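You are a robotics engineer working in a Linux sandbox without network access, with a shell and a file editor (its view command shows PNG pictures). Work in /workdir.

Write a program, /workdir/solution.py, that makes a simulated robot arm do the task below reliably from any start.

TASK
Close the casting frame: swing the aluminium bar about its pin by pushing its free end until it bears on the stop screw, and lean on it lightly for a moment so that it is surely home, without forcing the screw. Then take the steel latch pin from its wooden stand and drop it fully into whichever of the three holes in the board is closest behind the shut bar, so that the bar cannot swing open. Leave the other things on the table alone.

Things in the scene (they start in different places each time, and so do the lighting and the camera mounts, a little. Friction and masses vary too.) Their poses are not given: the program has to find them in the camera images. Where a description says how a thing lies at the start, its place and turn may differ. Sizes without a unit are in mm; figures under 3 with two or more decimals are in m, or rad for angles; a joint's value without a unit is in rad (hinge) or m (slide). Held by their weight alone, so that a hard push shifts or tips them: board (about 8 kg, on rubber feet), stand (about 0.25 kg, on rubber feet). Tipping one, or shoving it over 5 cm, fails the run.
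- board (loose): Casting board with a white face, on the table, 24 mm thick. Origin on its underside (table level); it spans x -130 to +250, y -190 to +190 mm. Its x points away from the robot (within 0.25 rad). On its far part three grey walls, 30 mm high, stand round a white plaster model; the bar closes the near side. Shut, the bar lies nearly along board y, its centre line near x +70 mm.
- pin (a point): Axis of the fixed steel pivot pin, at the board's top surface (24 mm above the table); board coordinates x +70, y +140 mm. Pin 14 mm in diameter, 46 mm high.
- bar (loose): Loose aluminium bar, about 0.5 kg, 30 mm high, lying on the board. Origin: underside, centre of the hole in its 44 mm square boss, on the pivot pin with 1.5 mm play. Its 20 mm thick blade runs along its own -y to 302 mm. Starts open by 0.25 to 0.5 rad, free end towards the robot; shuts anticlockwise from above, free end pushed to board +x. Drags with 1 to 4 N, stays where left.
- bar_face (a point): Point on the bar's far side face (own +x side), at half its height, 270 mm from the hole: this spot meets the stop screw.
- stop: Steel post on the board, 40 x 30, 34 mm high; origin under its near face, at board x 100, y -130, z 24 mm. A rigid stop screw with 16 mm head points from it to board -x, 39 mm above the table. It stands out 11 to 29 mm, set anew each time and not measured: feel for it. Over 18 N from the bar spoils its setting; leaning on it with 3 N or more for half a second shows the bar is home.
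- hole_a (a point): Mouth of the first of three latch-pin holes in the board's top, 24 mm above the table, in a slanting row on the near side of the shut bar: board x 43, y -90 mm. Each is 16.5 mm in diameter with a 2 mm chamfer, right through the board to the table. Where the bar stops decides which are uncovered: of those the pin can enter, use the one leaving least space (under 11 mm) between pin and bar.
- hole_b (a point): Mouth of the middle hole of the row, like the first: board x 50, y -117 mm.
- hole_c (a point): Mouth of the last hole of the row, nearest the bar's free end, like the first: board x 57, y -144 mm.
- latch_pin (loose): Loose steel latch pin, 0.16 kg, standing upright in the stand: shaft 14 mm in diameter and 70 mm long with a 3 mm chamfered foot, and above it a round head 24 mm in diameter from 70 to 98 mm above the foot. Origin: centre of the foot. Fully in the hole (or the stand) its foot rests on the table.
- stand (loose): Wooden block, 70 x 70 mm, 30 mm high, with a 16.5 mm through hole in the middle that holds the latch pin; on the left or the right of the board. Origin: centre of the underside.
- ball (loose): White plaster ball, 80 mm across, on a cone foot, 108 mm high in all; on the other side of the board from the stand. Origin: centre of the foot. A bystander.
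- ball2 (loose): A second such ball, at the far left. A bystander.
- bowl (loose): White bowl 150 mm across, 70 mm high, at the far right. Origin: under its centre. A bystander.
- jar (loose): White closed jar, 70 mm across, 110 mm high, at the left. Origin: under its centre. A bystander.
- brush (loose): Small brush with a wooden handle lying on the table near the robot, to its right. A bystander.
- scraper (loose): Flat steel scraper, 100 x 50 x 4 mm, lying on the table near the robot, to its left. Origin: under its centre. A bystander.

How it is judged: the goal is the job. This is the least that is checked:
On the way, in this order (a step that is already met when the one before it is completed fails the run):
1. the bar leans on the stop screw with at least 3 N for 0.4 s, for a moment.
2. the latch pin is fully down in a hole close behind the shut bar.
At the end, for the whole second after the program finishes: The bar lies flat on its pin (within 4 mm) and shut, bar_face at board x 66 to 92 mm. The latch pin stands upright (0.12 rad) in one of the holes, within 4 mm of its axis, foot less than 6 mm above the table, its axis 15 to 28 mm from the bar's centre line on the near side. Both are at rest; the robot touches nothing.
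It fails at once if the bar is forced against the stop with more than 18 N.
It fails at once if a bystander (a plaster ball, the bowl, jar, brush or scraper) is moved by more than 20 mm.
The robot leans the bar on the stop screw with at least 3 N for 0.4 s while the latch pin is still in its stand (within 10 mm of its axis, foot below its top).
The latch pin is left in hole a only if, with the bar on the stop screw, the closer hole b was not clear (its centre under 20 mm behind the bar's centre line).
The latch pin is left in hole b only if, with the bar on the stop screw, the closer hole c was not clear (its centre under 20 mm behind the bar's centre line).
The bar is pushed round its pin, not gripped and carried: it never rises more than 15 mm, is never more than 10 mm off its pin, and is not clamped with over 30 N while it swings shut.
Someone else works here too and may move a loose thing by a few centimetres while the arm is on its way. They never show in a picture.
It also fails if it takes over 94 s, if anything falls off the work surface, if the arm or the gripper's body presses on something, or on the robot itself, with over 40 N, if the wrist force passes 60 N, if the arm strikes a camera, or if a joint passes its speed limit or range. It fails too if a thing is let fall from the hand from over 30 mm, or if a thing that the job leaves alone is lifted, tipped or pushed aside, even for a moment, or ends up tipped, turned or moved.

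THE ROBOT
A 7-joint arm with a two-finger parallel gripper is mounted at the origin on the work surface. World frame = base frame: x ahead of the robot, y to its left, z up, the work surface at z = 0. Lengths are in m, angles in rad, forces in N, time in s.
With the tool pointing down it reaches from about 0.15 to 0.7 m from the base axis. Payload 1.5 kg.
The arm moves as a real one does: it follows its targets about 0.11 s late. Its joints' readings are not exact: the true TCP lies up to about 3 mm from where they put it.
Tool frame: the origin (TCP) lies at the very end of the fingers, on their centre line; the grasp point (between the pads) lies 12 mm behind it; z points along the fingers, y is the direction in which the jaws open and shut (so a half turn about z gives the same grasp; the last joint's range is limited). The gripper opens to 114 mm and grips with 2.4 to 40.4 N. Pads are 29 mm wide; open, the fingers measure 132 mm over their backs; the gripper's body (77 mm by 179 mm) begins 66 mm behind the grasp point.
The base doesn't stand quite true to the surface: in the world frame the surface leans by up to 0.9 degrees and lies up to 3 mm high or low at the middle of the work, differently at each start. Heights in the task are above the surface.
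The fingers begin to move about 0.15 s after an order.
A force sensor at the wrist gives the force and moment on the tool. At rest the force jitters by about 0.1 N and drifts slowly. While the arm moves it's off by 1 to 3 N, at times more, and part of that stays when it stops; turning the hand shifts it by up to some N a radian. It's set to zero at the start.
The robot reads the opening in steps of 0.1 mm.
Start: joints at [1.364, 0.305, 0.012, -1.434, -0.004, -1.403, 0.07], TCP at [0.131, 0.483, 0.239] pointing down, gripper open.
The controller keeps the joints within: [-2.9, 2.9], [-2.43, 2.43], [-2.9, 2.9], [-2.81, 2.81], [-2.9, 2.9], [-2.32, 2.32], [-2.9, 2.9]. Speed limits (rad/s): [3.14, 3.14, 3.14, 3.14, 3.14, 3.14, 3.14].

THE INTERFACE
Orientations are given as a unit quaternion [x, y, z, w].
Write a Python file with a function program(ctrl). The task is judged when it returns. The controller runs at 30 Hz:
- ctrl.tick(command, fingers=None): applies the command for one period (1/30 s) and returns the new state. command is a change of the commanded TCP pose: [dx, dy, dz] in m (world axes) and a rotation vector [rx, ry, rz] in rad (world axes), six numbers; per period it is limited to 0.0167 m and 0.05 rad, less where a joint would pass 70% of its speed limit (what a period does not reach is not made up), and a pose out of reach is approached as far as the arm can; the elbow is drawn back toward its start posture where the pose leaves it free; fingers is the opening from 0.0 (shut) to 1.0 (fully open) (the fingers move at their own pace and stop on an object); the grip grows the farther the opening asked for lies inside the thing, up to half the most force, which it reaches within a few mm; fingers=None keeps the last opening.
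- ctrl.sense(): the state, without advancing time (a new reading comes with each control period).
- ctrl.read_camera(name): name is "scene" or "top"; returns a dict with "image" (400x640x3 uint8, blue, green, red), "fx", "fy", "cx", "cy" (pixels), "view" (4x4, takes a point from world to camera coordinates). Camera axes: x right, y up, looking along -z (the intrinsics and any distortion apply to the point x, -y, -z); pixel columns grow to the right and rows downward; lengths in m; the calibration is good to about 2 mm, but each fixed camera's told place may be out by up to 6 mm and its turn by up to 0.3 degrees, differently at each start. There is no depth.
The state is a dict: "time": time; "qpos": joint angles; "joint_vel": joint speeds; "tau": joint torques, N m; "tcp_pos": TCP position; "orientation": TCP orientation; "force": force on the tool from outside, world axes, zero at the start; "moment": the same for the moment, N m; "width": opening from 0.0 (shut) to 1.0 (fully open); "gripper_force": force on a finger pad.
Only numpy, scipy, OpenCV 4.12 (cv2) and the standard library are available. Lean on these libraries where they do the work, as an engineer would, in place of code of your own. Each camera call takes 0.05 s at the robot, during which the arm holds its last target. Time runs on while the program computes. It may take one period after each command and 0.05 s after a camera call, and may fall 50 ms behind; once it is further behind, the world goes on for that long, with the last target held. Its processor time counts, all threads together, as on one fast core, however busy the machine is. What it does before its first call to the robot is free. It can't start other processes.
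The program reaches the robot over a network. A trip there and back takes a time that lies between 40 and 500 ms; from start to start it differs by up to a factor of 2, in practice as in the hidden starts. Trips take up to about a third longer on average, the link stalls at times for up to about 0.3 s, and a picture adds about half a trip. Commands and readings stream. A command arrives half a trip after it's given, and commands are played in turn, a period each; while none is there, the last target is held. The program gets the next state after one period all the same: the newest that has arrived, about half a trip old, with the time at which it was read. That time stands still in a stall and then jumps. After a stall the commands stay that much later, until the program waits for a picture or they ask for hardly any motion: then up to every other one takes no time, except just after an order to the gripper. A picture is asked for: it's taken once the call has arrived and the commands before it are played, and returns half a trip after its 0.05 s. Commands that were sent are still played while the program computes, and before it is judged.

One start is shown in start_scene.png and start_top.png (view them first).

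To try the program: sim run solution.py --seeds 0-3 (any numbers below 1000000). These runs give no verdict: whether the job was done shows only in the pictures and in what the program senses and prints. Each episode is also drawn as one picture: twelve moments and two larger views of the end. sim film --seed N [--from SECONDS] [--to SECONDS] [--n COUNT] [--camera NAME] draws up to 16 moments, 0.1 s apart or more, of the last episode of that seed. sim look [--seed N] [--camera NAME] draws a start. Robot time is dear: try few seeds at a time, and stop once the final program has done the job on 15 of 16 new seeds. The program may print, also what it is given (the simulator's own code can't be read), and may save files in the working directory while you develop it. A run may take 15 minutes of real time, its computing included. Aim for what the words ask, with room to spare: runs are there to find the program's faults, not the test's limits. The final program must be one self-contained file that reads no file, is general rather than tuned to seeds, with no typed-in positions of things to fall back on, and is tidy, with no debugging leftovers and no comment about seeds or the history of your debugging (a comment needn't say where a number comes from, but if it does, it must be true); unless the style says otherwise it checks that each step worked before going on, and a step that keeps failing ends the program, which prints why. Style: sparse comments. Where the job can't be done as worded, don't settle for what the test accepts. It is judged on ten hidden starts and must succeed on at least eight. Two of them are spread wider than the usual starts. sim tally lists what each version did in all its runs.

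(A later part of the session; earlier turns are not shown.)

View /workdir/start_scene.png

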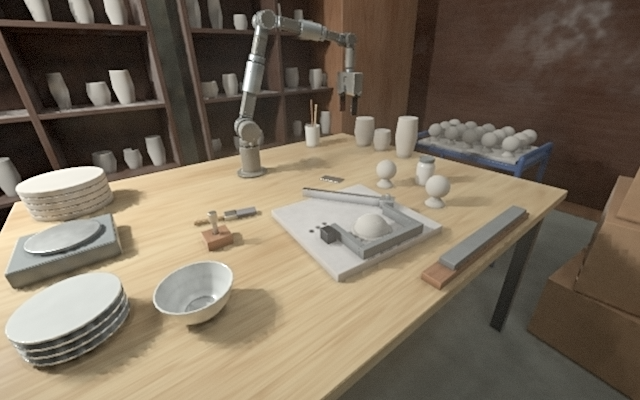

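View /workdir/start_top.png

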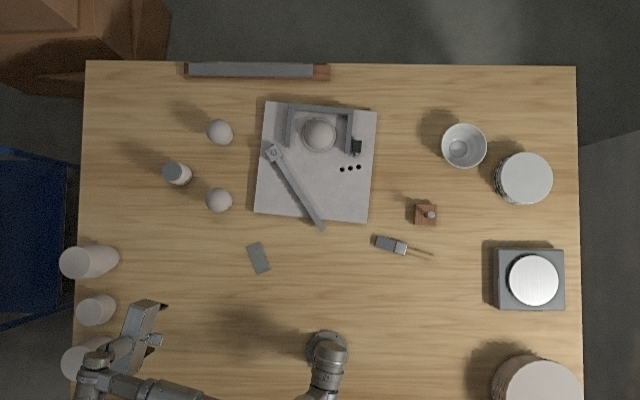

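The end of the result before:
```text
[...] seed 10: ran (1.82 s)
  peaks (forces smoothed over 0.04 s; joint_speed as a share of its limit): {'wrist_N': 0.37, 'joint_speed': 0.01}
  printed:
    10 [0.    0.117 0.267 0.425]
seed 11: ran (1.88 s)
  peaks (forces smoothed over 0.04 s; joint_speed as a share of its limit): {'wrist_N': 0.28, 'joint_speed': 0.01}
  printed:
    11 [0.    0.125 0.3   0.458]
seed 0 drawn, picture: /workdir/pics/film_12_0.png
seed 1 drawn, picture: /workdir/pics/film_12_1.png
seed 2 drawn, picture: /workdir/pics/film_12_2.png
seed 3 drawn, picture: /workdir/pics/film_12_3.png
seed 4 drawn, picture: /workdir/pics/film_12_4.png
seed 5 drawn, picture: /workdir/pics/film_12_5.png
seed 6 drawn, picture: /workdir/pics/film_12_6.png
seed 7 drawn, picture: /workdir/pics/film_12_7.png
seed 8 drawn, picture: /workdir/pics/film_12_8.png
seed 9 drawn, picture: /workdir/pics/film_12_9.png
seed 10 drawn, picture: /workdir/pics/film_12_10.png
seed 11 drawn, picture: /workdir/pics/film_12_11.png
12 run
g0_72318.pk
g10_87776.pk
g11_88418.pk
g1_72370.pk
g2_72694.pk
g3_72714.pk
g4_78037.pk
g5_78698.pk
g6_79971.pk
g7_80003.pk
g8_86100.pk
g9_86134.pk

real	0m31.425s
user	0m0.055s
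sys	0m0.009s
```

```bash
cd /workdir; cat > lib.py <<'E'
import pickle,glob,cv2,numpy as np
def load():
    fs=sorted(glob.glob('d/g*.pk'),key=lambda f:int(f[3:].split('_')[0]))
    return [pickle.load(open(f,'rb')) for f in fs]
def proj(c,P):
    q=P@c['view'][:3,:3].T+c['view'][:3,3]
    return np.stack([c['cx']+c['fx']*q[...,0]/-q[...,2],c['cy']-c['fy']*q[...,1]/-q[...,2]],-1)
def rect(c,z,x0,x1,y0,y1,r):
    X,Y=np.meshgrid(np.arange(x1,x0,-r),np.arange(y1,y0,-r),indexing='ij')
    uv=proj(c,np.stack([X,Y,0*X+z],-1)).astype(np.float32)
    return cv2.remap(c['image'],uv[...,0],uv[...,1],cv2.INTER_CUBIC)
E
python3 -c "
from lib import *
D=load()
im=[rect(d['top'][0],.054,.3,.85,-.45,.45,.0015) for d in D]
cv2.imwrite('m.png',np.vstack([np.hstack(im[i:i+3]) for i in (0,3,6,9)]))
im=[cv2.resize(d['scene'][0]['image'][130:300,160:480],None,fx=2.5,fy=2.5,interpolation=cv2.INTER_CUBIC) for d in D]
cv2.imwrite('z.png',np.vstack([np.hstack(im[i:i+2]) for i in (0,2,4)]))
for d in D:
  print((d['top'][0]['image'].astype(float)-d['top'][1]['image']).std(), np.linalg.inv(d['top'][0]['view'])[:3,3],np.linalg.inv(d['scene'][0]['view'])[:3,3],d['top'][0]['fx'],d['top'][0].keys())
"
```

View /workdir/m.png

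View /workdir/z.png

```text
3.877670886640565 [0.42336067 0.03201366 1.48840145] [ 1.17635911 -0.48272288  0.48601163] 434.3082760810749 dict_keys(['image', 'fx', 'fy', 'cx', 'cy', 'view'])
3.5161666227842976 [0.41815962 0.02428265 1.48641992] [ 1.16952646 -0.49521536  0.49665886] 434.3082760810749 dict_keys(['image', 'fx', 'fy', 'cx', 'cy', 'view'])
3.0664305554592284 [0.43430347 0.03177312 1.48474858] [ 1.16686719 -0.50483608  0.45821297] 434.3082760810749 dict_keys(['image', 'fx', 'fy', 'cx', 'cy', 'view'])
3.0846854519252473 [0.4337469  0.00774571 1.46531456] [ 1.15847737 -0.48801565  0.50259531] 434.3082760810749 dict_keys(['image', 'fx', 'fy', 'cx', 'cy', 'view'])
3.3430933541122694 [0.43004287 0.0213906  1.49098006] [ 1.17877467 -0.46670157  0.48950522] 434.3082760810749 dict_keys(['image', 'fx', 'fy', 'cx', 'cy', 'view'])
3.7620595109987014 [0.42622301 0.02338992 1.4740746 ] [ 1.16480613 -0.50227208  0.48240216] 434.3082760810749 dict_keys(['image', 'fx', 'fy', 'cx', 'cy', 'view'])
3.305164298592447 [0.40234156 0.00324401 1.46829492] [ 1.14931117 -0.50665462  0.46476095] 434.3082760810749 dict_keys(['image', 'fx', 'fy', 'cx', 'cy', 'view'])
3.5794822728990616 [0.46878841 0.01253964 1.48018076] [ 1.16529457 -0.49089054  0.49102914] 434.3082760810749 dict_keys(['image', 'fx', 'fy', 'cx', 'cy', 'view'])
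3.439979772533908 [0.44123917 0.03783146 1.48849775] [ 1.17066682 -0.47423105  0.47242303] 434.3082760810749 dict_keys(['image', 'fx', 'fy', 'cx', 'cy', 'view'])
3.7437188824475056 [0.45553832 0.04086311 1.47972036] [ 1.19405809 -0.48400682  0.46184867] 434.3082760810749 dict_keys(['image', 'fx', 'fy', 'cx', 'cy', 'view'])
3.6177748595331667 [0.46791464 0.01233011 1.49606836] [ 1.16644138 -0.48165499  0.48049305] 434.3082760810749 dict_keys(['image', 'fx', 'fy', 'cx', 'cy', 'view'])
3.4666299679107238 [0.41412149 0.02975477 1.49112207] [ 1.15021754 -0.46496962  0.49288625] 434.3082760810749 dict_keys(['image', 'fx', 'fy', 'cx', 'cy', 'view'])
```

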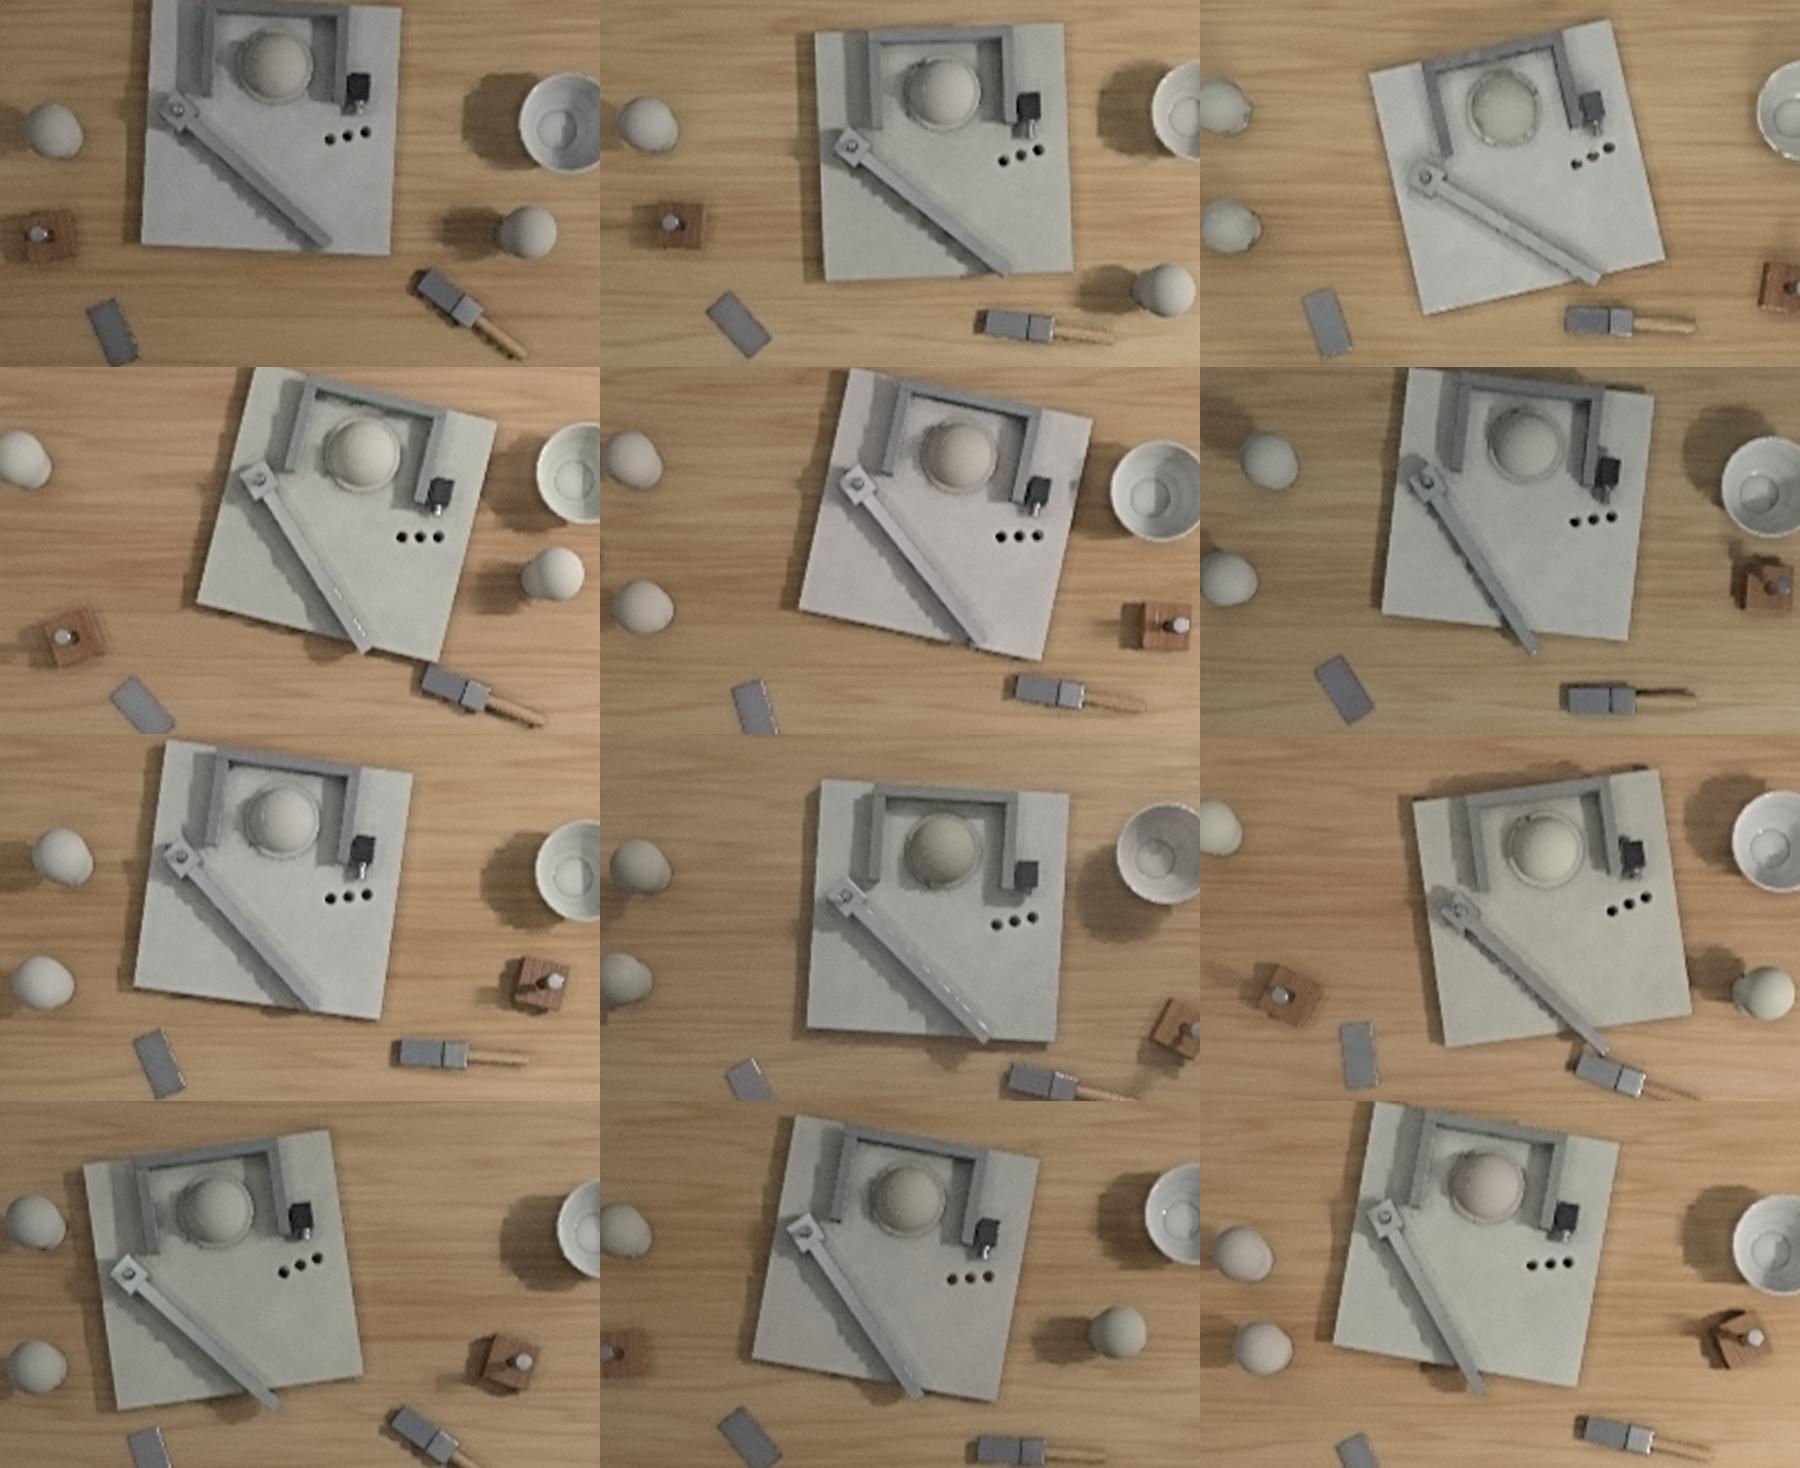

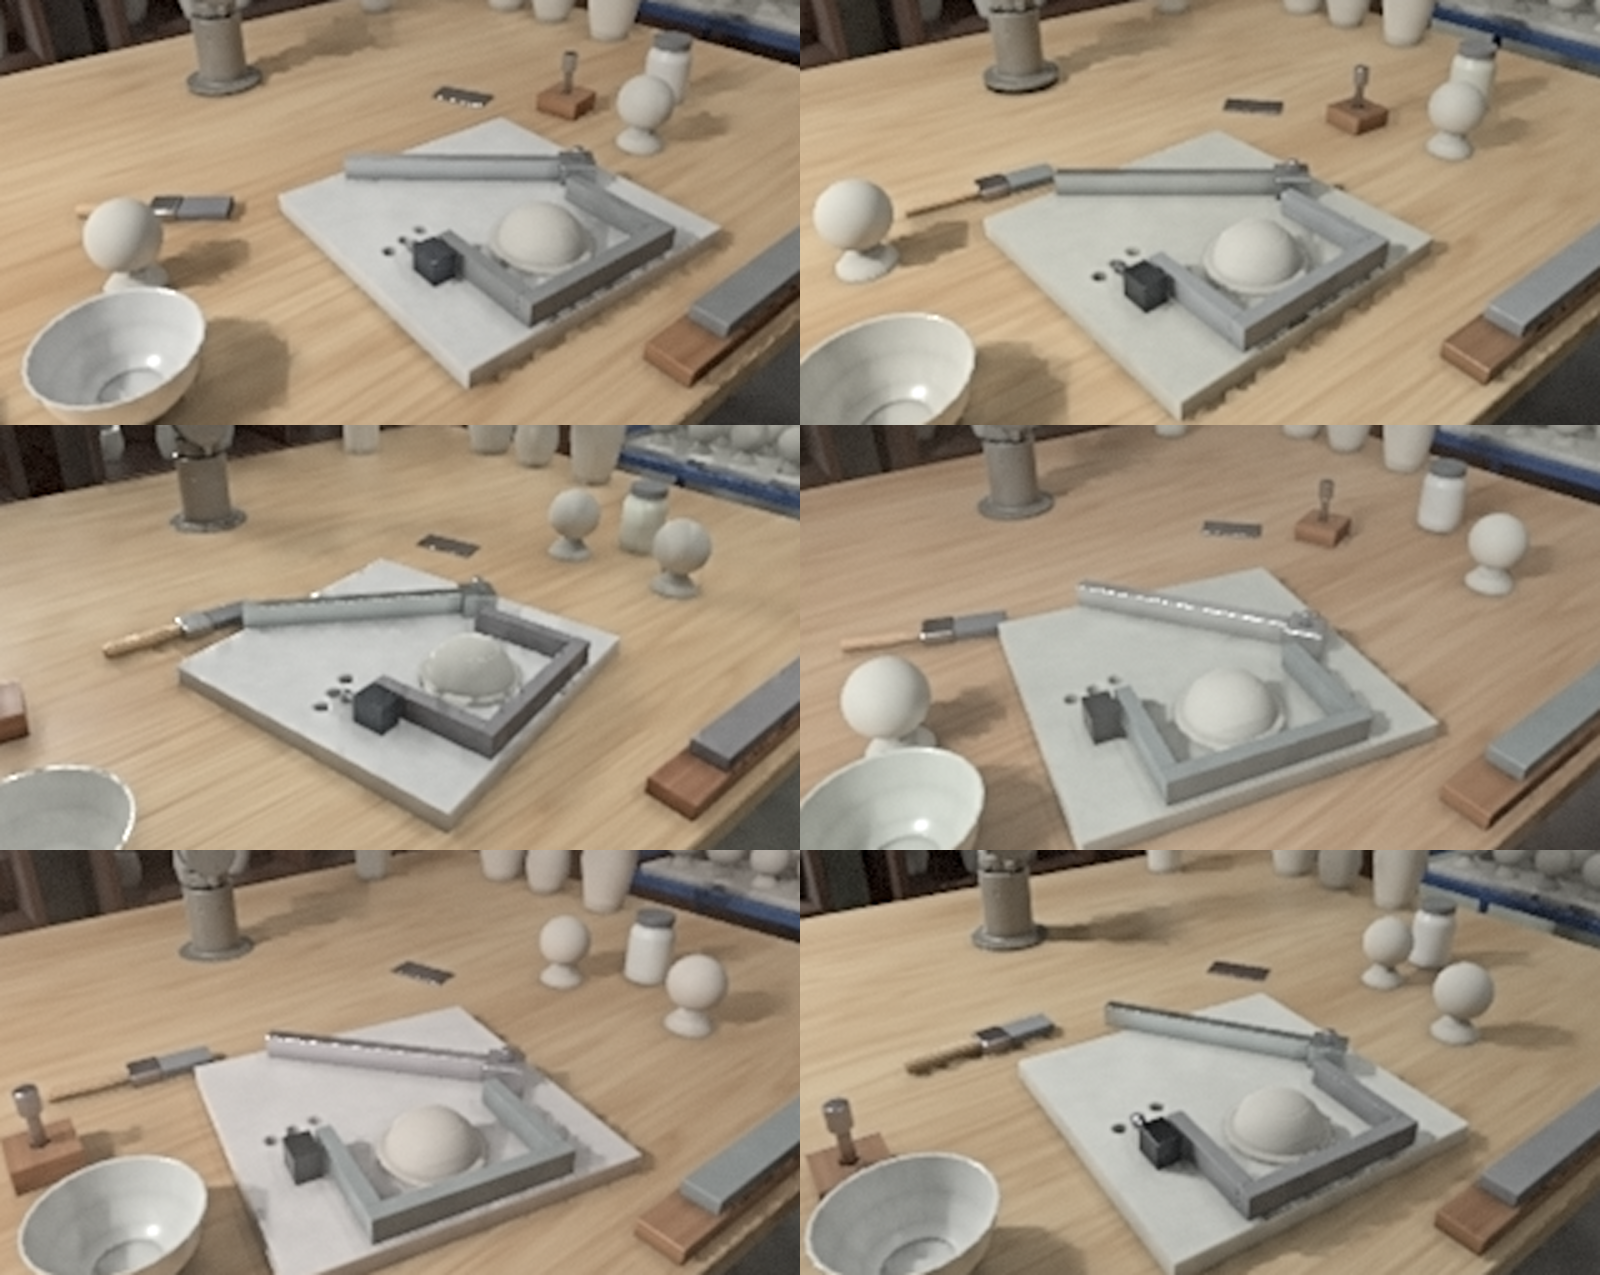

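```bash
cd /workdir; cat > vis.py <<'E'
import cv2
import numpy as np
from scipy import ndimage, optimize
from scipy.spatial.transform import Rotation

BOARD_TOP, BAR_TOP = 0.024, 0.054
BOARD_X, BOARD_Y = (-0.130, 0.250), (-0.190, 0.190)
PIVOT = np.array([0.070, 0.140])
HOLES = {"a": np.array([0.043, -0.090]), "b": np.array([0.050, -0.117]), "c": np.array([0.057, -0.144])}
STOP_POST = np.array([0.117, -0.130])
BAR_LENGTH, BAR_HALF = 0.302, 0.010
STAND_TOP, STAND_HALF = 0.030, 0.035
HEAD_BOTTOM, HEAD_TOP, HEAD_RADIUS, SHAFT_RADIUS = 0.070, 0.098, 0.012, 0.007


def turn(angle):
    c, s = np.cos(angle), np.sin(angle)
    return np.array([[c, -s], [s, c]])


def place(pose, points):
    """Points of the plane frame pose = (x, y, yaw), in the parent frame."""
    return np.asarray(points) @ turn(pose[2]).T + pose[:2]


def grid(xs, ys):
    return np.stack(np.meshgrid(xs, ys, indexing="ij"), -1)


class Picture:
    """A camera image, as maps that are sampled at world points."""

    def __init__(self, shots):
        self.camera = shots[0]
        blue, green, red = cv2.split(np.mean([s["image"] for s in shots], 0).astype(np.float32))
        total = blue + green + red + 15
        self.light = total / 3
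        self.warm = (red - blue) / total
        self.red = (red - green) / total

    def pixels(self, xy, z):
        cam = self.camera
        view = np.asarray(cam["view"])
        q = xy @ view[:3, :2].T + z * view[:3, 2] + view[:3, 3]
        return np.stack([cam["cx"] - cam["fx"] * q[..., 0] / q[..., 2],
                         cam["cy"] + cam["fy"] * q[..., 1] / q[..., 2]], -1)

    def at(self, layer, xy, z):
        uv = self.pixels(xy, z).astype(np.float32)
        return cv2.remap(layer, uv, None, cv2.INTER_LINEAR, borderMode=cv2.BORDER_REPLICATE)


def square_edges(centre, half, count):
    """Points along the sides of a square, and their outward normals."""
    along = np.linspace(-0.85, 0.85, count)[:, None] * half
    normals = np.array([[1.0, 0], [0, 1], [-1, 0], [0, -1]])
    points = np.concatenate([centre + n * half + along * n[::-1] for n in normals])
    return points, np.repeat(normals, count, 0)


def edge_offsets(picture, layer, pose, points, normals, z, reach):
    """Where the layer rises most steeply along each normal, and by how much."""
    step = 0.0005
    offsets = np.arange(-reach, reach + step / 2, step)
    rays = place(pose, points[:, None] + offsets[:, None] * normals[:, None])
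    slope = ndimage.gaussian_filter1d(picture.at(layer, rays, z), 0.002 / step, 1, order=1, mode="nearest")
    peak = slope.max(1)
    weight = np.clip(slope - 0.6 * peak[:, None], 0, None) + 1e-12
    return weight @ offsets / weight.sum(1), peak / step


def find_board(picture):
    """Board pose (x, y, yaw) from its outline and holes, or None."""
    cell = 0.006
    world = grid(np.arange(0.1, 1.0, cell), np.arange(-0.55, 0.55, cell))
    warm = picture.at(picture.warm, world, BOARD_TOP)
    grey_level, wood_level = np.percentile(warm, [12, 65])
    grey = np.clip((wood_level - warm) / (wood_level - grey_level), 0, 1).astype(np.float32)
    centre, half = np.array([np.mean(BOARD_X), 0]), BOARD_Y[1]
    span = np.arange(-44, 45) * cell
    best = (-np.inf, None)
    for yaw in np.arange(-0.6, 0.61, 0.05):
        size = np.abs(grid(span, span) @ turn(yaw)).max(-1)
        inner, outer = (size < half) & (size > half - 0.04), (size > half) & (size < half + 0.025)
        score = cv2.filter2D(grey, -1, (inner / inner.sum() - outer / outer.sum()).astype(np.float32))
        index = np.unravel_index(score.argmax(), score.shape)
        if score[index] > best[0]:
            best = score[index], np.r_[world[index] - turn(yaw) @ centre, yaw]
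    pose = best[1]

    points, normals = square_edges(centre, half, 40)
    for reach in (0.018, 0.009):
        offset, steepness = edge_offsets(picture, picture.warm, pose, points, normals, BOARD_TOP, reach)
        seen = steepness > 0.4 * np.percentile(steepness, 75)
        found = place(pose, points + offset[:, None] * normals)[seen]

        def misfit(p):
            local = (found - p[:2]) @ turn(p[2])
            return ((local - points[seen]) * normals[seen]).sum(1) - p[3]

        fit = optimize.least_squares(misfit, np.r_[pose, 0], loss="cauchy", f_scale=0.001, x_scale=0.01)
        pose = fit.x[:3]
    return pose, fit.x[3], (np.abs(fit.fun) < 0.002).sum(), best[0]


def hole_centres(picture, board):
    """Centres, in board coordinates, of the holes that show as dark spots."""
    span = np.arange(-0.013, 0.0131, 0.001)
    patch = grid(span, span)
    radius = np.linalg.norm(patch, axis=-1)
    centres = {}
    for name, centre in HOLES.items():
        for _ in range(4):
            light = picture.at(picture.light, place(board, centre + patch), BOARD_TOP)
            level = np.percentile(light[radius > 0.012], 70)
            dark = np.clip(0.8 - light / level, 0, 0.3) * (radius < 0.012) + 1e-9
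            centre = centre + (patch * dark[..., None]).sum((0, 1)) / dark.sum()
        centres[name] = centre, dark.sum()/.3
    return centres
E
cat > t1.py <<'E'
from lib import load
from vis import *
import time
np.set_printoptions(precision=2,suppress=True,linewidth=150)
for d in load():
  for k in (0,1):
    t=time.time();p=Picture(d['top'][k:k+1]); b,g,n,sc=find_board(p)
    h=hole_centres(p,b)
    print(b*1000,round(g*1000,2),n,round(sc,2),*[np.r_[(h[k][0]-HOLES[k])*1000,h[k][1]] for k in h],round(time.time()-t,2))
import cv2
D=load()
W=grid(np.arange(.75,.25,-.002),np.arange(.6,-.6,-.002))
o=[]
for d in D[:8]:
    p=Picture(d['top'][:1])
    o.append(np.hstack([p.at(p.warm,W,.03)*900+30,p.at(p.red,W,.03)*1200]))
cv2.imwrite('m.png',np.clip(np.vstack(o[2:]),0,255))
E
python3 t1.py
```

View /workdir/m.png

```text
[606.9   47.52 -48.03] 1.46 160 0.85 [  0.02  -1.32 204.2 ] [ -0.03  -1.23 203.63] [  0.08  -1.04 203.68] 0.18
[606.87  47.51 -47.91] 1.46 160 0.85 [  0.03  -1.32 203.47] [ -0.02  -1.19 202.16] [  0.08  -1.06 201.88] 0.14
[567.01 -69.15  40.58] 0.98 151 0.83 [ -1.03  -0.78 197.57] [ -0.05  -0.98 204.19] [ -0.09  -0.66 217.34] 0.14
[567.02 -69.17  41.  ] 0.98 151 0.83 [ -1.07  -0.77 199.42] [ -0.11  -1.05 205.79] [ -0.15  -0.64 217.92] 0.13
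[545.26 -39.27 224.75] -0.01 156 0.83 [  0.27   1.08 167.75] [ -0.45   0.36 163.79] [ -0.11   0.68 204.96] 0.15
[545.28 -39.3  224.7 ] 0.01 155 0.83 [  0.27   1.12 166.95] [ -0.55   0.38 162.32] [ -0.11   0.75 203.88] 0.15
[ 578.7   -56.51 -246.79] 1.48 156 0.84 [  0.61  -1.15 223.  ] [  0.53  -1.24 215.73] [  0.47  -1.32 216.18] 0.14
[ 578.7   -56.52 -246.67] 1.46 156 0.84 [  0.54  -1.13 223.2 ] [  0.49  -1.16 214.2 ] [  0.47  -1.32 214.23] 0.13
[ 575.92  -56.64 -214.54] 0.75 159 0.86 [  0.31  -0.74 221.86] [  0.37  -0.54 211.79] [ -0.01  -0.64 204.49] 0.14
[ 575.88  -56.61 -214.26] 0.73 157 0.86 [  0.34  -0.75 222.54] [  0.45  -0.55 211.03] [  0.01  -0.64 202.06] 0.13
[ 590.36  -20.5  -112.02] 0.91 152 0.85 [ -1.28  -0.42 190.24] [ -1.02  -0.7  209.65] [ -1.15  -0.57 207.25] 0.12
[ 590.35  -20.47 -112.2 ] 0.92 153 0.85 [ -1.25  -0.39 191.62] [ -0.96  -0.68 210.71] [ -1.15  -0.59 206.39] 0.12
[ 577.29   50.11 -135.16] 1.52 160 0.84 [ -0.09  -1.48 220.35] [ -0.13  -1.18 211.77] [ -0.02  -1.49 218.41] 0.12
[ 577.28   50.1  -134.92] 1.54 160 0.84 [ -0.09  -1.44 219.4 ] [ -0.15  -1.19 210.25] [ -0.08  -1.54 218.13] 0.12
[527.8  -54.03 -59.8 ] 1.32 158 0.79 [  0.67  -0.93 202.88] [  1.04  -0.91 210.07] [  1.44  -0.93 202.97] 0.13
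[527.79 -54.03 -59.67] 1.28 158 0.79 [  0.63  -0.91 200.75] [  1.04  -0.9  210.33] [  1.45  -0.93 202.98] 0.14
[533.16 -88.01 136.97] 0.72 155 0.82 [ -0.23  -0.58 207.21] [ -0.1   -0.55 213.74] [ -0.57  -0.5  205.97] 0.14
[533.18 -88.02 136.99] 0.74 155 0.82 [ -0.34  -0.57 209.95] [ -0.12  -0.55 215.  ] [ -0.55  -0.46 206.41] 0.12
[540.64 108.96 142.03] 0.72 156 0.83 [ -0.05  -0.96 219.9 ] [  0.74  -1.13 219.89] [  0.33  -1.12 218.47] 0.12
[540.61 108.98 141.94] 0.7 156 0.83 [  0.05  -1.01 219.24] [  0.79  -1.12 220.08] [  0.35  -1.17 215.47] 0.12
[ 558.66   17.68 -178.89] 0.42 154 0.81 [  0.56  -0.89 200.69] [  0.07  -0.57 185.09] [  0.8   -0.47 201.14] 0.13
[ 558.66   17.71 -179.18] 0.42 155 0.8 [  0.55  -0.87 200.44] [  0.08  -0.61 186.15] [  0.86  -0.58 201.78] 0.13
[ 581.39   47.62 -173.9 ] 0.56 152 0.83 [ -0.6   -0.66 193.08] [ -0.28  -1.11 197.76] [ -0.36   0.01 200.37] 0.14
[ 581.36   47.6  -173.58] 0.57 153 0.83 [ -0.59  -0.65 191.29] [ -0.3   -1.12 198.05] [ -0.45  -0.07 199.23] 0.14
[ WARN:0@4.141] global loadsave.cpp:1063 imwrite_ Unsupported depth image for selected encoder is fallbacked to CV_8U.
```

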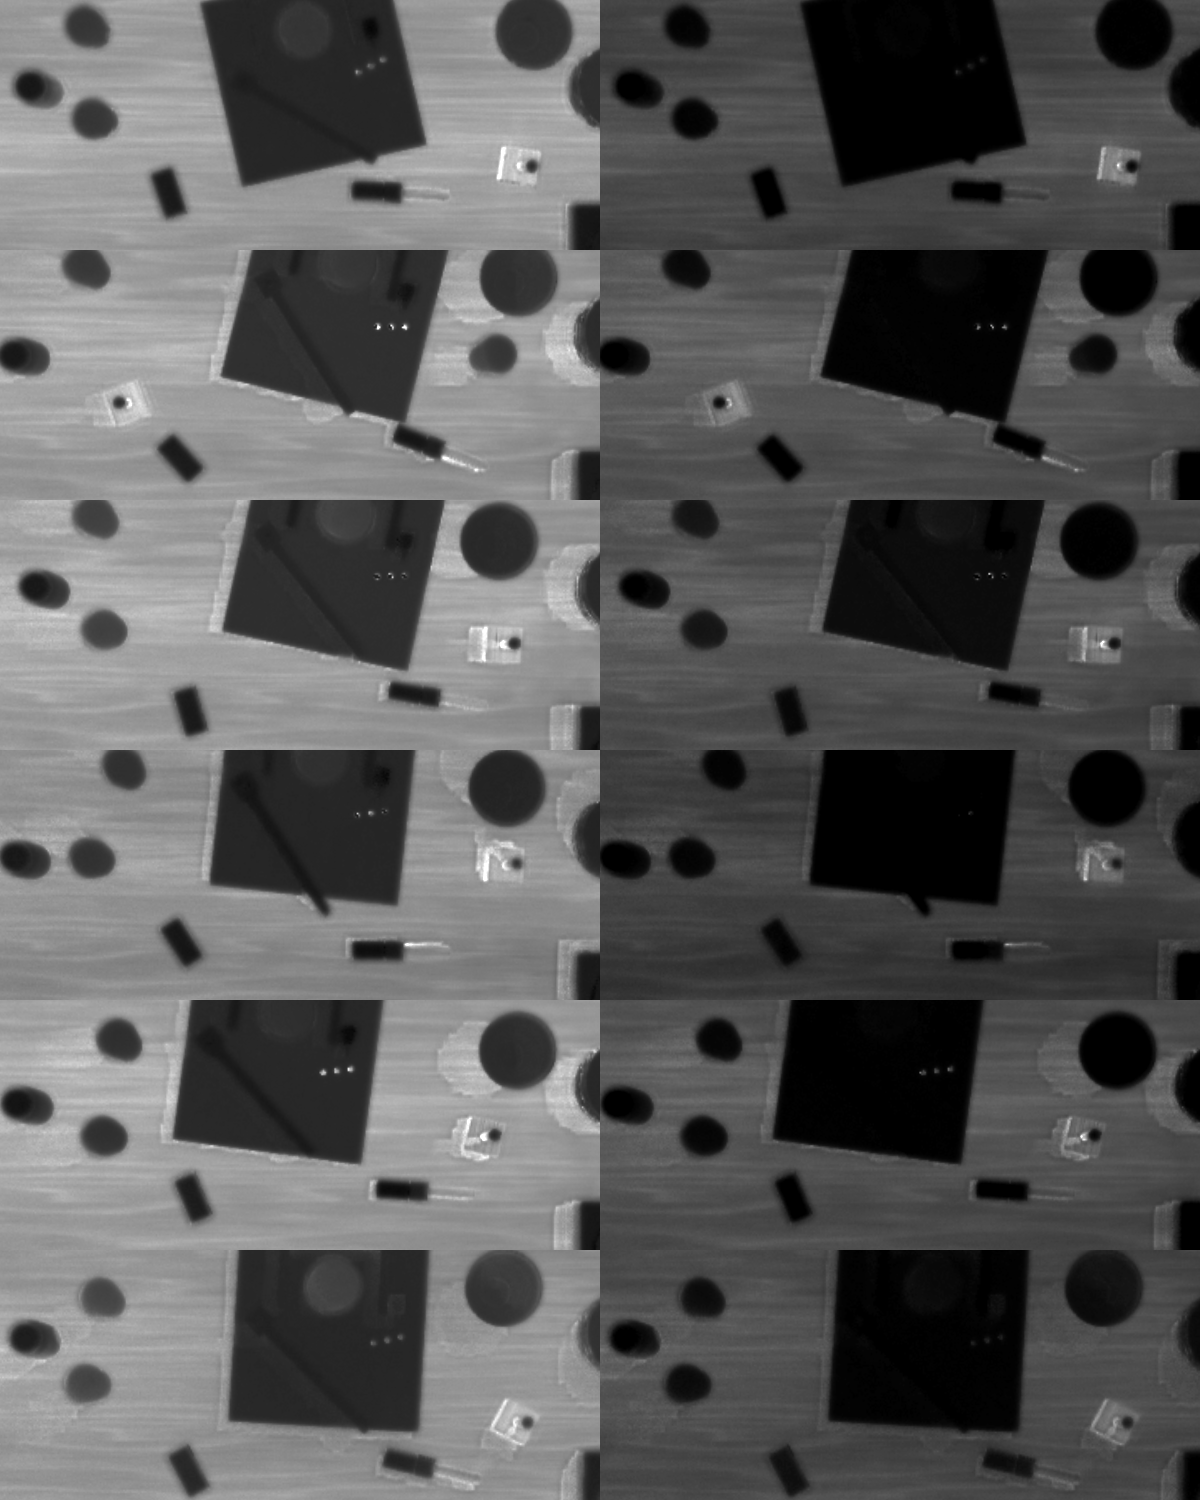

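```bash
cd /workdir; python3 - <<'E'
s=open('vis.py').read()
s=s.replace("        self.warm = (red - blue) / total\n","        self.chroma = red - blue\n        self.warm = self.chroma / total\n")
s=s.replace("edge_offsets(picture, picture.warm, pose","edge_offsets(picture, picture.chroma, pose")
s+='''

def bar_frame(board, opening):
    """Pose of the bar when it stands open by the given angle."""
    return np.r_[place(board, PIVOT), board[2] - opening]


def find_bar(picture, board):
    """Opening angle of the bar, from the pair of long edges of its top."""
    angles = np.arange(-0.08, 1.4, 0.004)
    strip = grid(np.arange(-0.016, 0.0161, 0.002), -np.arange(0.07, 0.29, 0.004))
    scores = []
    for angle in angles:
        light = np.log(picture.at(picture.light, place(bar_frame(board, angle), strip), BAR_TOP))
        near, far = np.abs(np.median([light[4] - light[2], light[14] - light[12]], 2) if 0 else np.median([light[4] - light[2], light[14] - light[12]], 1))
        scores.append(np.sqrt(near * far))
    return angles[np.argmax(scores)], np.array(scores)


def find_pin(picture):
    """Axis of the latch pin: a grey head over a red-brown block."""
    cell = 0.003
    world = grid(np.arange(0.15, 0.75, cell), np.arange(-0.65, 0.65, cell))
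    block = picture.at(picture.red, world, STAND_TOP)
    head = picture.at(picture.warm, world, HEAD_TOP - 0.005)
    span = np.arange(-20, 21) * cell
    radius = np.linalg.norm(grid(span, span), axis=-1)

    def ring(image, inner, outer):
        mask = ((radius >= inner) & (radius < outer)).astype(np.float32)
        return cv2.filter2D(image, -1, mask / mask.sum())

    redness = ring(block, 0, 0.034) - np.median(block)
    greyness = ring(head, 0.016, 0.022) - ring(head, 0, 0.009)
    score = np.clip(redness, 0, None) * np.clip(greyness, 0, None)
    index = np.unravel_index(score.argmax(), score.shape)
    centre=world[index]
    other=np.where(np.linalg.norm(world-centre,axis=-1)>.05,score,0).max()
    span = np.arange(-0.018, 0.0181, 0.001)
    patch = grid(span, span)
    radius = np.linalg.norm(patch, axis=-1)
    c0=centre
    for _ in range(4):
        warm = picture.at(picture.warm, centre + patch, HEAD_TOP - 0.005)
        low, high = warm[radius < 0.006].mean(), np.median(warm[radius > 0.017])
        weight = np.clip((high - warm) / (high - low) - 0.35, 0, 0.4) * (radius < 0.017) + 1e-9
        centre = centre + (patch * weight[..., None]).sum((0, 1)) / weight.sum()
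    return centre, score[index], other, redness[index], greyness[index], centre-c0
'''
open('vis.py','w').write(s)
E
cat > t1.py <<'E'
from lib import load
from vis import *
import time
np.set_printoptions(precision=2,suppress=True,linewidth=150)
o=[]
for d in load():
    t=time.time();p=Picture(d['top'][:1]); b,g,n,sc=find_board(p)
    h=hole_centres(p,b)
    print(b*1000,round(g*1000,2),n,round(sc,2),*[np.r_[(h[k][0]-HOLES[k])*1000,h[k][1]] for k in h],round(time.time()-t,2))
    a,s=find_bar(p,b); c=find_pin(p)
    print('   bar',round(a,3),s.max().round(3),s[np.abs(np.arange(len(s))-s.argmax())>8].max().round(3),'pin',c[0]*1000,np.array(c[1:5])*1000,c[5]*1000,round(time.time()-t,2))
    S=5
    im=cv2.resize(d['top'][0]['image'],None,fx=S,fy=S,interpolation=cv2.INTER_CUBIC)
    P=lambda xy,z:np.round((p.pixels(xy,z)+.5)*S-.5).astype(np.int32)
    cv2.polylines(im,[P(place(bar_frame(b,a),[[-.01,0],[-.01,-.302],[.01,-.302],[.01,0]]),.054)],1,(0,0,255))
    cv2.polylines(im,[P(place(b,[[.1,-.115],[.14,-.115],[.14,-.145],[.1,-.145]]),.058)],1,(0,255,0))
    th=np.linspace(0,6.28,30); 
    cv2.polylines(im,[P(c[0]+.012*np.c_[np.cos(th),np.sin(th)],.098)],1,(0,255,0))
    u,v=P(place(b,[0,0.]),.03); A=im[v-250:v+230,u-290:u+290].copy()
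    u,v=P(c[0],.06); A[-160:,:160]=im[v-80:v+80,u-80:u+80]
    o.append(A)
cv2.imwrite('m.png',np.vstack([np.hstack(o[i:i+3]) for i in (0,3,6,9)]))
E
python3 t1.py
```

View /workdir/m.png

```text
[607.6   47.6  -47.81] 1.45 160 0.85 [ -0.69  -1.44 204.25] [ -0.75  -1.35 203.6 ] [ -0.65  -1.16 203.69] 0.13
   bar 0.672 0.205 0.067 pin [497.23 383.07] [  5.18   0.46  34.14 151.78] [2.23 1.07] 0.22
[567.24 -68.85  39.42] 1.09 160 0.83 [ -1.16  -1.02 197.77] [ -0.15  -1.21 204.18] [ -0.16  -0.89 217.24] 0.08
   bar 0.712 0.131 0.056 pin [513.98 336.51] [  4.44   0.33  32.87 135.21] [ 0.98 -0.49] 0.13
[545.49 -39.02 224.99] 0.44 156 0.83 [ -0.03   0.88 167.67] [ -0.76   0.15 163.83] [ -0.43   0.47 204.94] 0.08
   bar 0.748 0.126 0.04 pin [ 419.04 -441.77] [  5.31   0.53  41.1  129.21] [-0.96 -1.77] 0.17
[ 578.09  -55.95 -246.17] 1.91 157 0.84 [  1.28  -1.57 222.95] [  1.19  -1.66 215.8 ] [  1.11  -1.75 216.23] 0.11
   bar 0.756 0.159 0.053 pin [445.18 347.03] [  4.03   0.69  27.54 146.5 ] [1.18 1.03] 0.2
[ 575.24  -56.28 -214.7 ] 1.28 160 0.86 [  1.07  -0.94 221.84] [  1.14  -0.74 211.84] [  0.75  -0.85 204.51] 0.11
   bar 0.684 0.156 0.061 pin [ 462.77 -409.16] [  4.48   0.48  31.12 144.09] [ 0.77 -2.16] 0.2
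[ 590.74  -20.2  -111.06] 0.88 156 0.85 [ -1.72  -0.8  190.38] [ -1.48  -1.09 209.71] [ -1.64  -0.96 207.44] 0.12
   bar 0.876 0.17 0.062 pin [ 519.71 -412.75] [  3.72   0.47  35.22 105.56] [ 0.71 -2.75] 0.22
[ 576.6    50.41 -135.29] 1.72 160 0.84 [  0.65  -1.68 220.36] [  0.61  -1.37 211.82] [  0.73  -1.68 218.39] 0.11
   bar 0.692 0.129 0.046 pin [ 477.44 -371.79] [  1.87   0.47  15.83 118.32] [ 0.44 -3.79] 0.17
[527.24 -53.72 -60.  ] 1.27 158 0.79 [  1.26  -1.2  202.63] [  1.63  -1.18 210.03] [  2.03  -1.2  203.  ] 0.09
   bar 0.732 0.111 0.04 pin [ 408.37 -434.1 ] [  2.75   0.29  25.43 108.28] [ 0.37 -3.1 ] 0.17
[533.35 -87.58 138.08] 1.13 154 0.82 [ -0.58  -1.03 207.13] [ -0.47  -1.   213.99] [ -0.98  -0.97 206.  ] 0.12
   bar 0.888 0.162 0.063 pin [457.82 322.46] [  2.45   0.3   18.47 132.89] [-1.18  0.46] 0.23
[540.42 109.11 141.88] 1.02 155 0.83 [  0.16  -1.14 219.91] [  0.96  -1.3  219.73] [  0.54  -1.29 218.57] 0.14
   bar 0.876 0.136 0.046 pin [ 459.42 -324.73] [  2.28   0.46  17.01 134.1 ] [ 0.42 -1.73] 0.24
[ 557.56   18.26 -179.48] 1.19 154 0.81 [  1.8   -1.23 200.67] [  1.32  -0.91 185.06] [  2.07  -0.81 201.03] 0.11
   bar 0.784 0.102 0.051 pin [472.52 430.6 ] [  3.81   0.39  31.83 119.71] [-1.48  3.6 ] 0.2
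[ 581.7    47.78 -173.8 ] 0.95 156 0.83 [ -0.89  -0.87 193.1 ] [ -0.57  -1.32 197.97] [ -0.65  -0.21 200.37] 0.12
   bar 0.88 0.119 0.047 pin [ 511.09 -347.93] [ 3.72  0.39 43.4  85.78] [ 1.09 -6.93] 0.21
```

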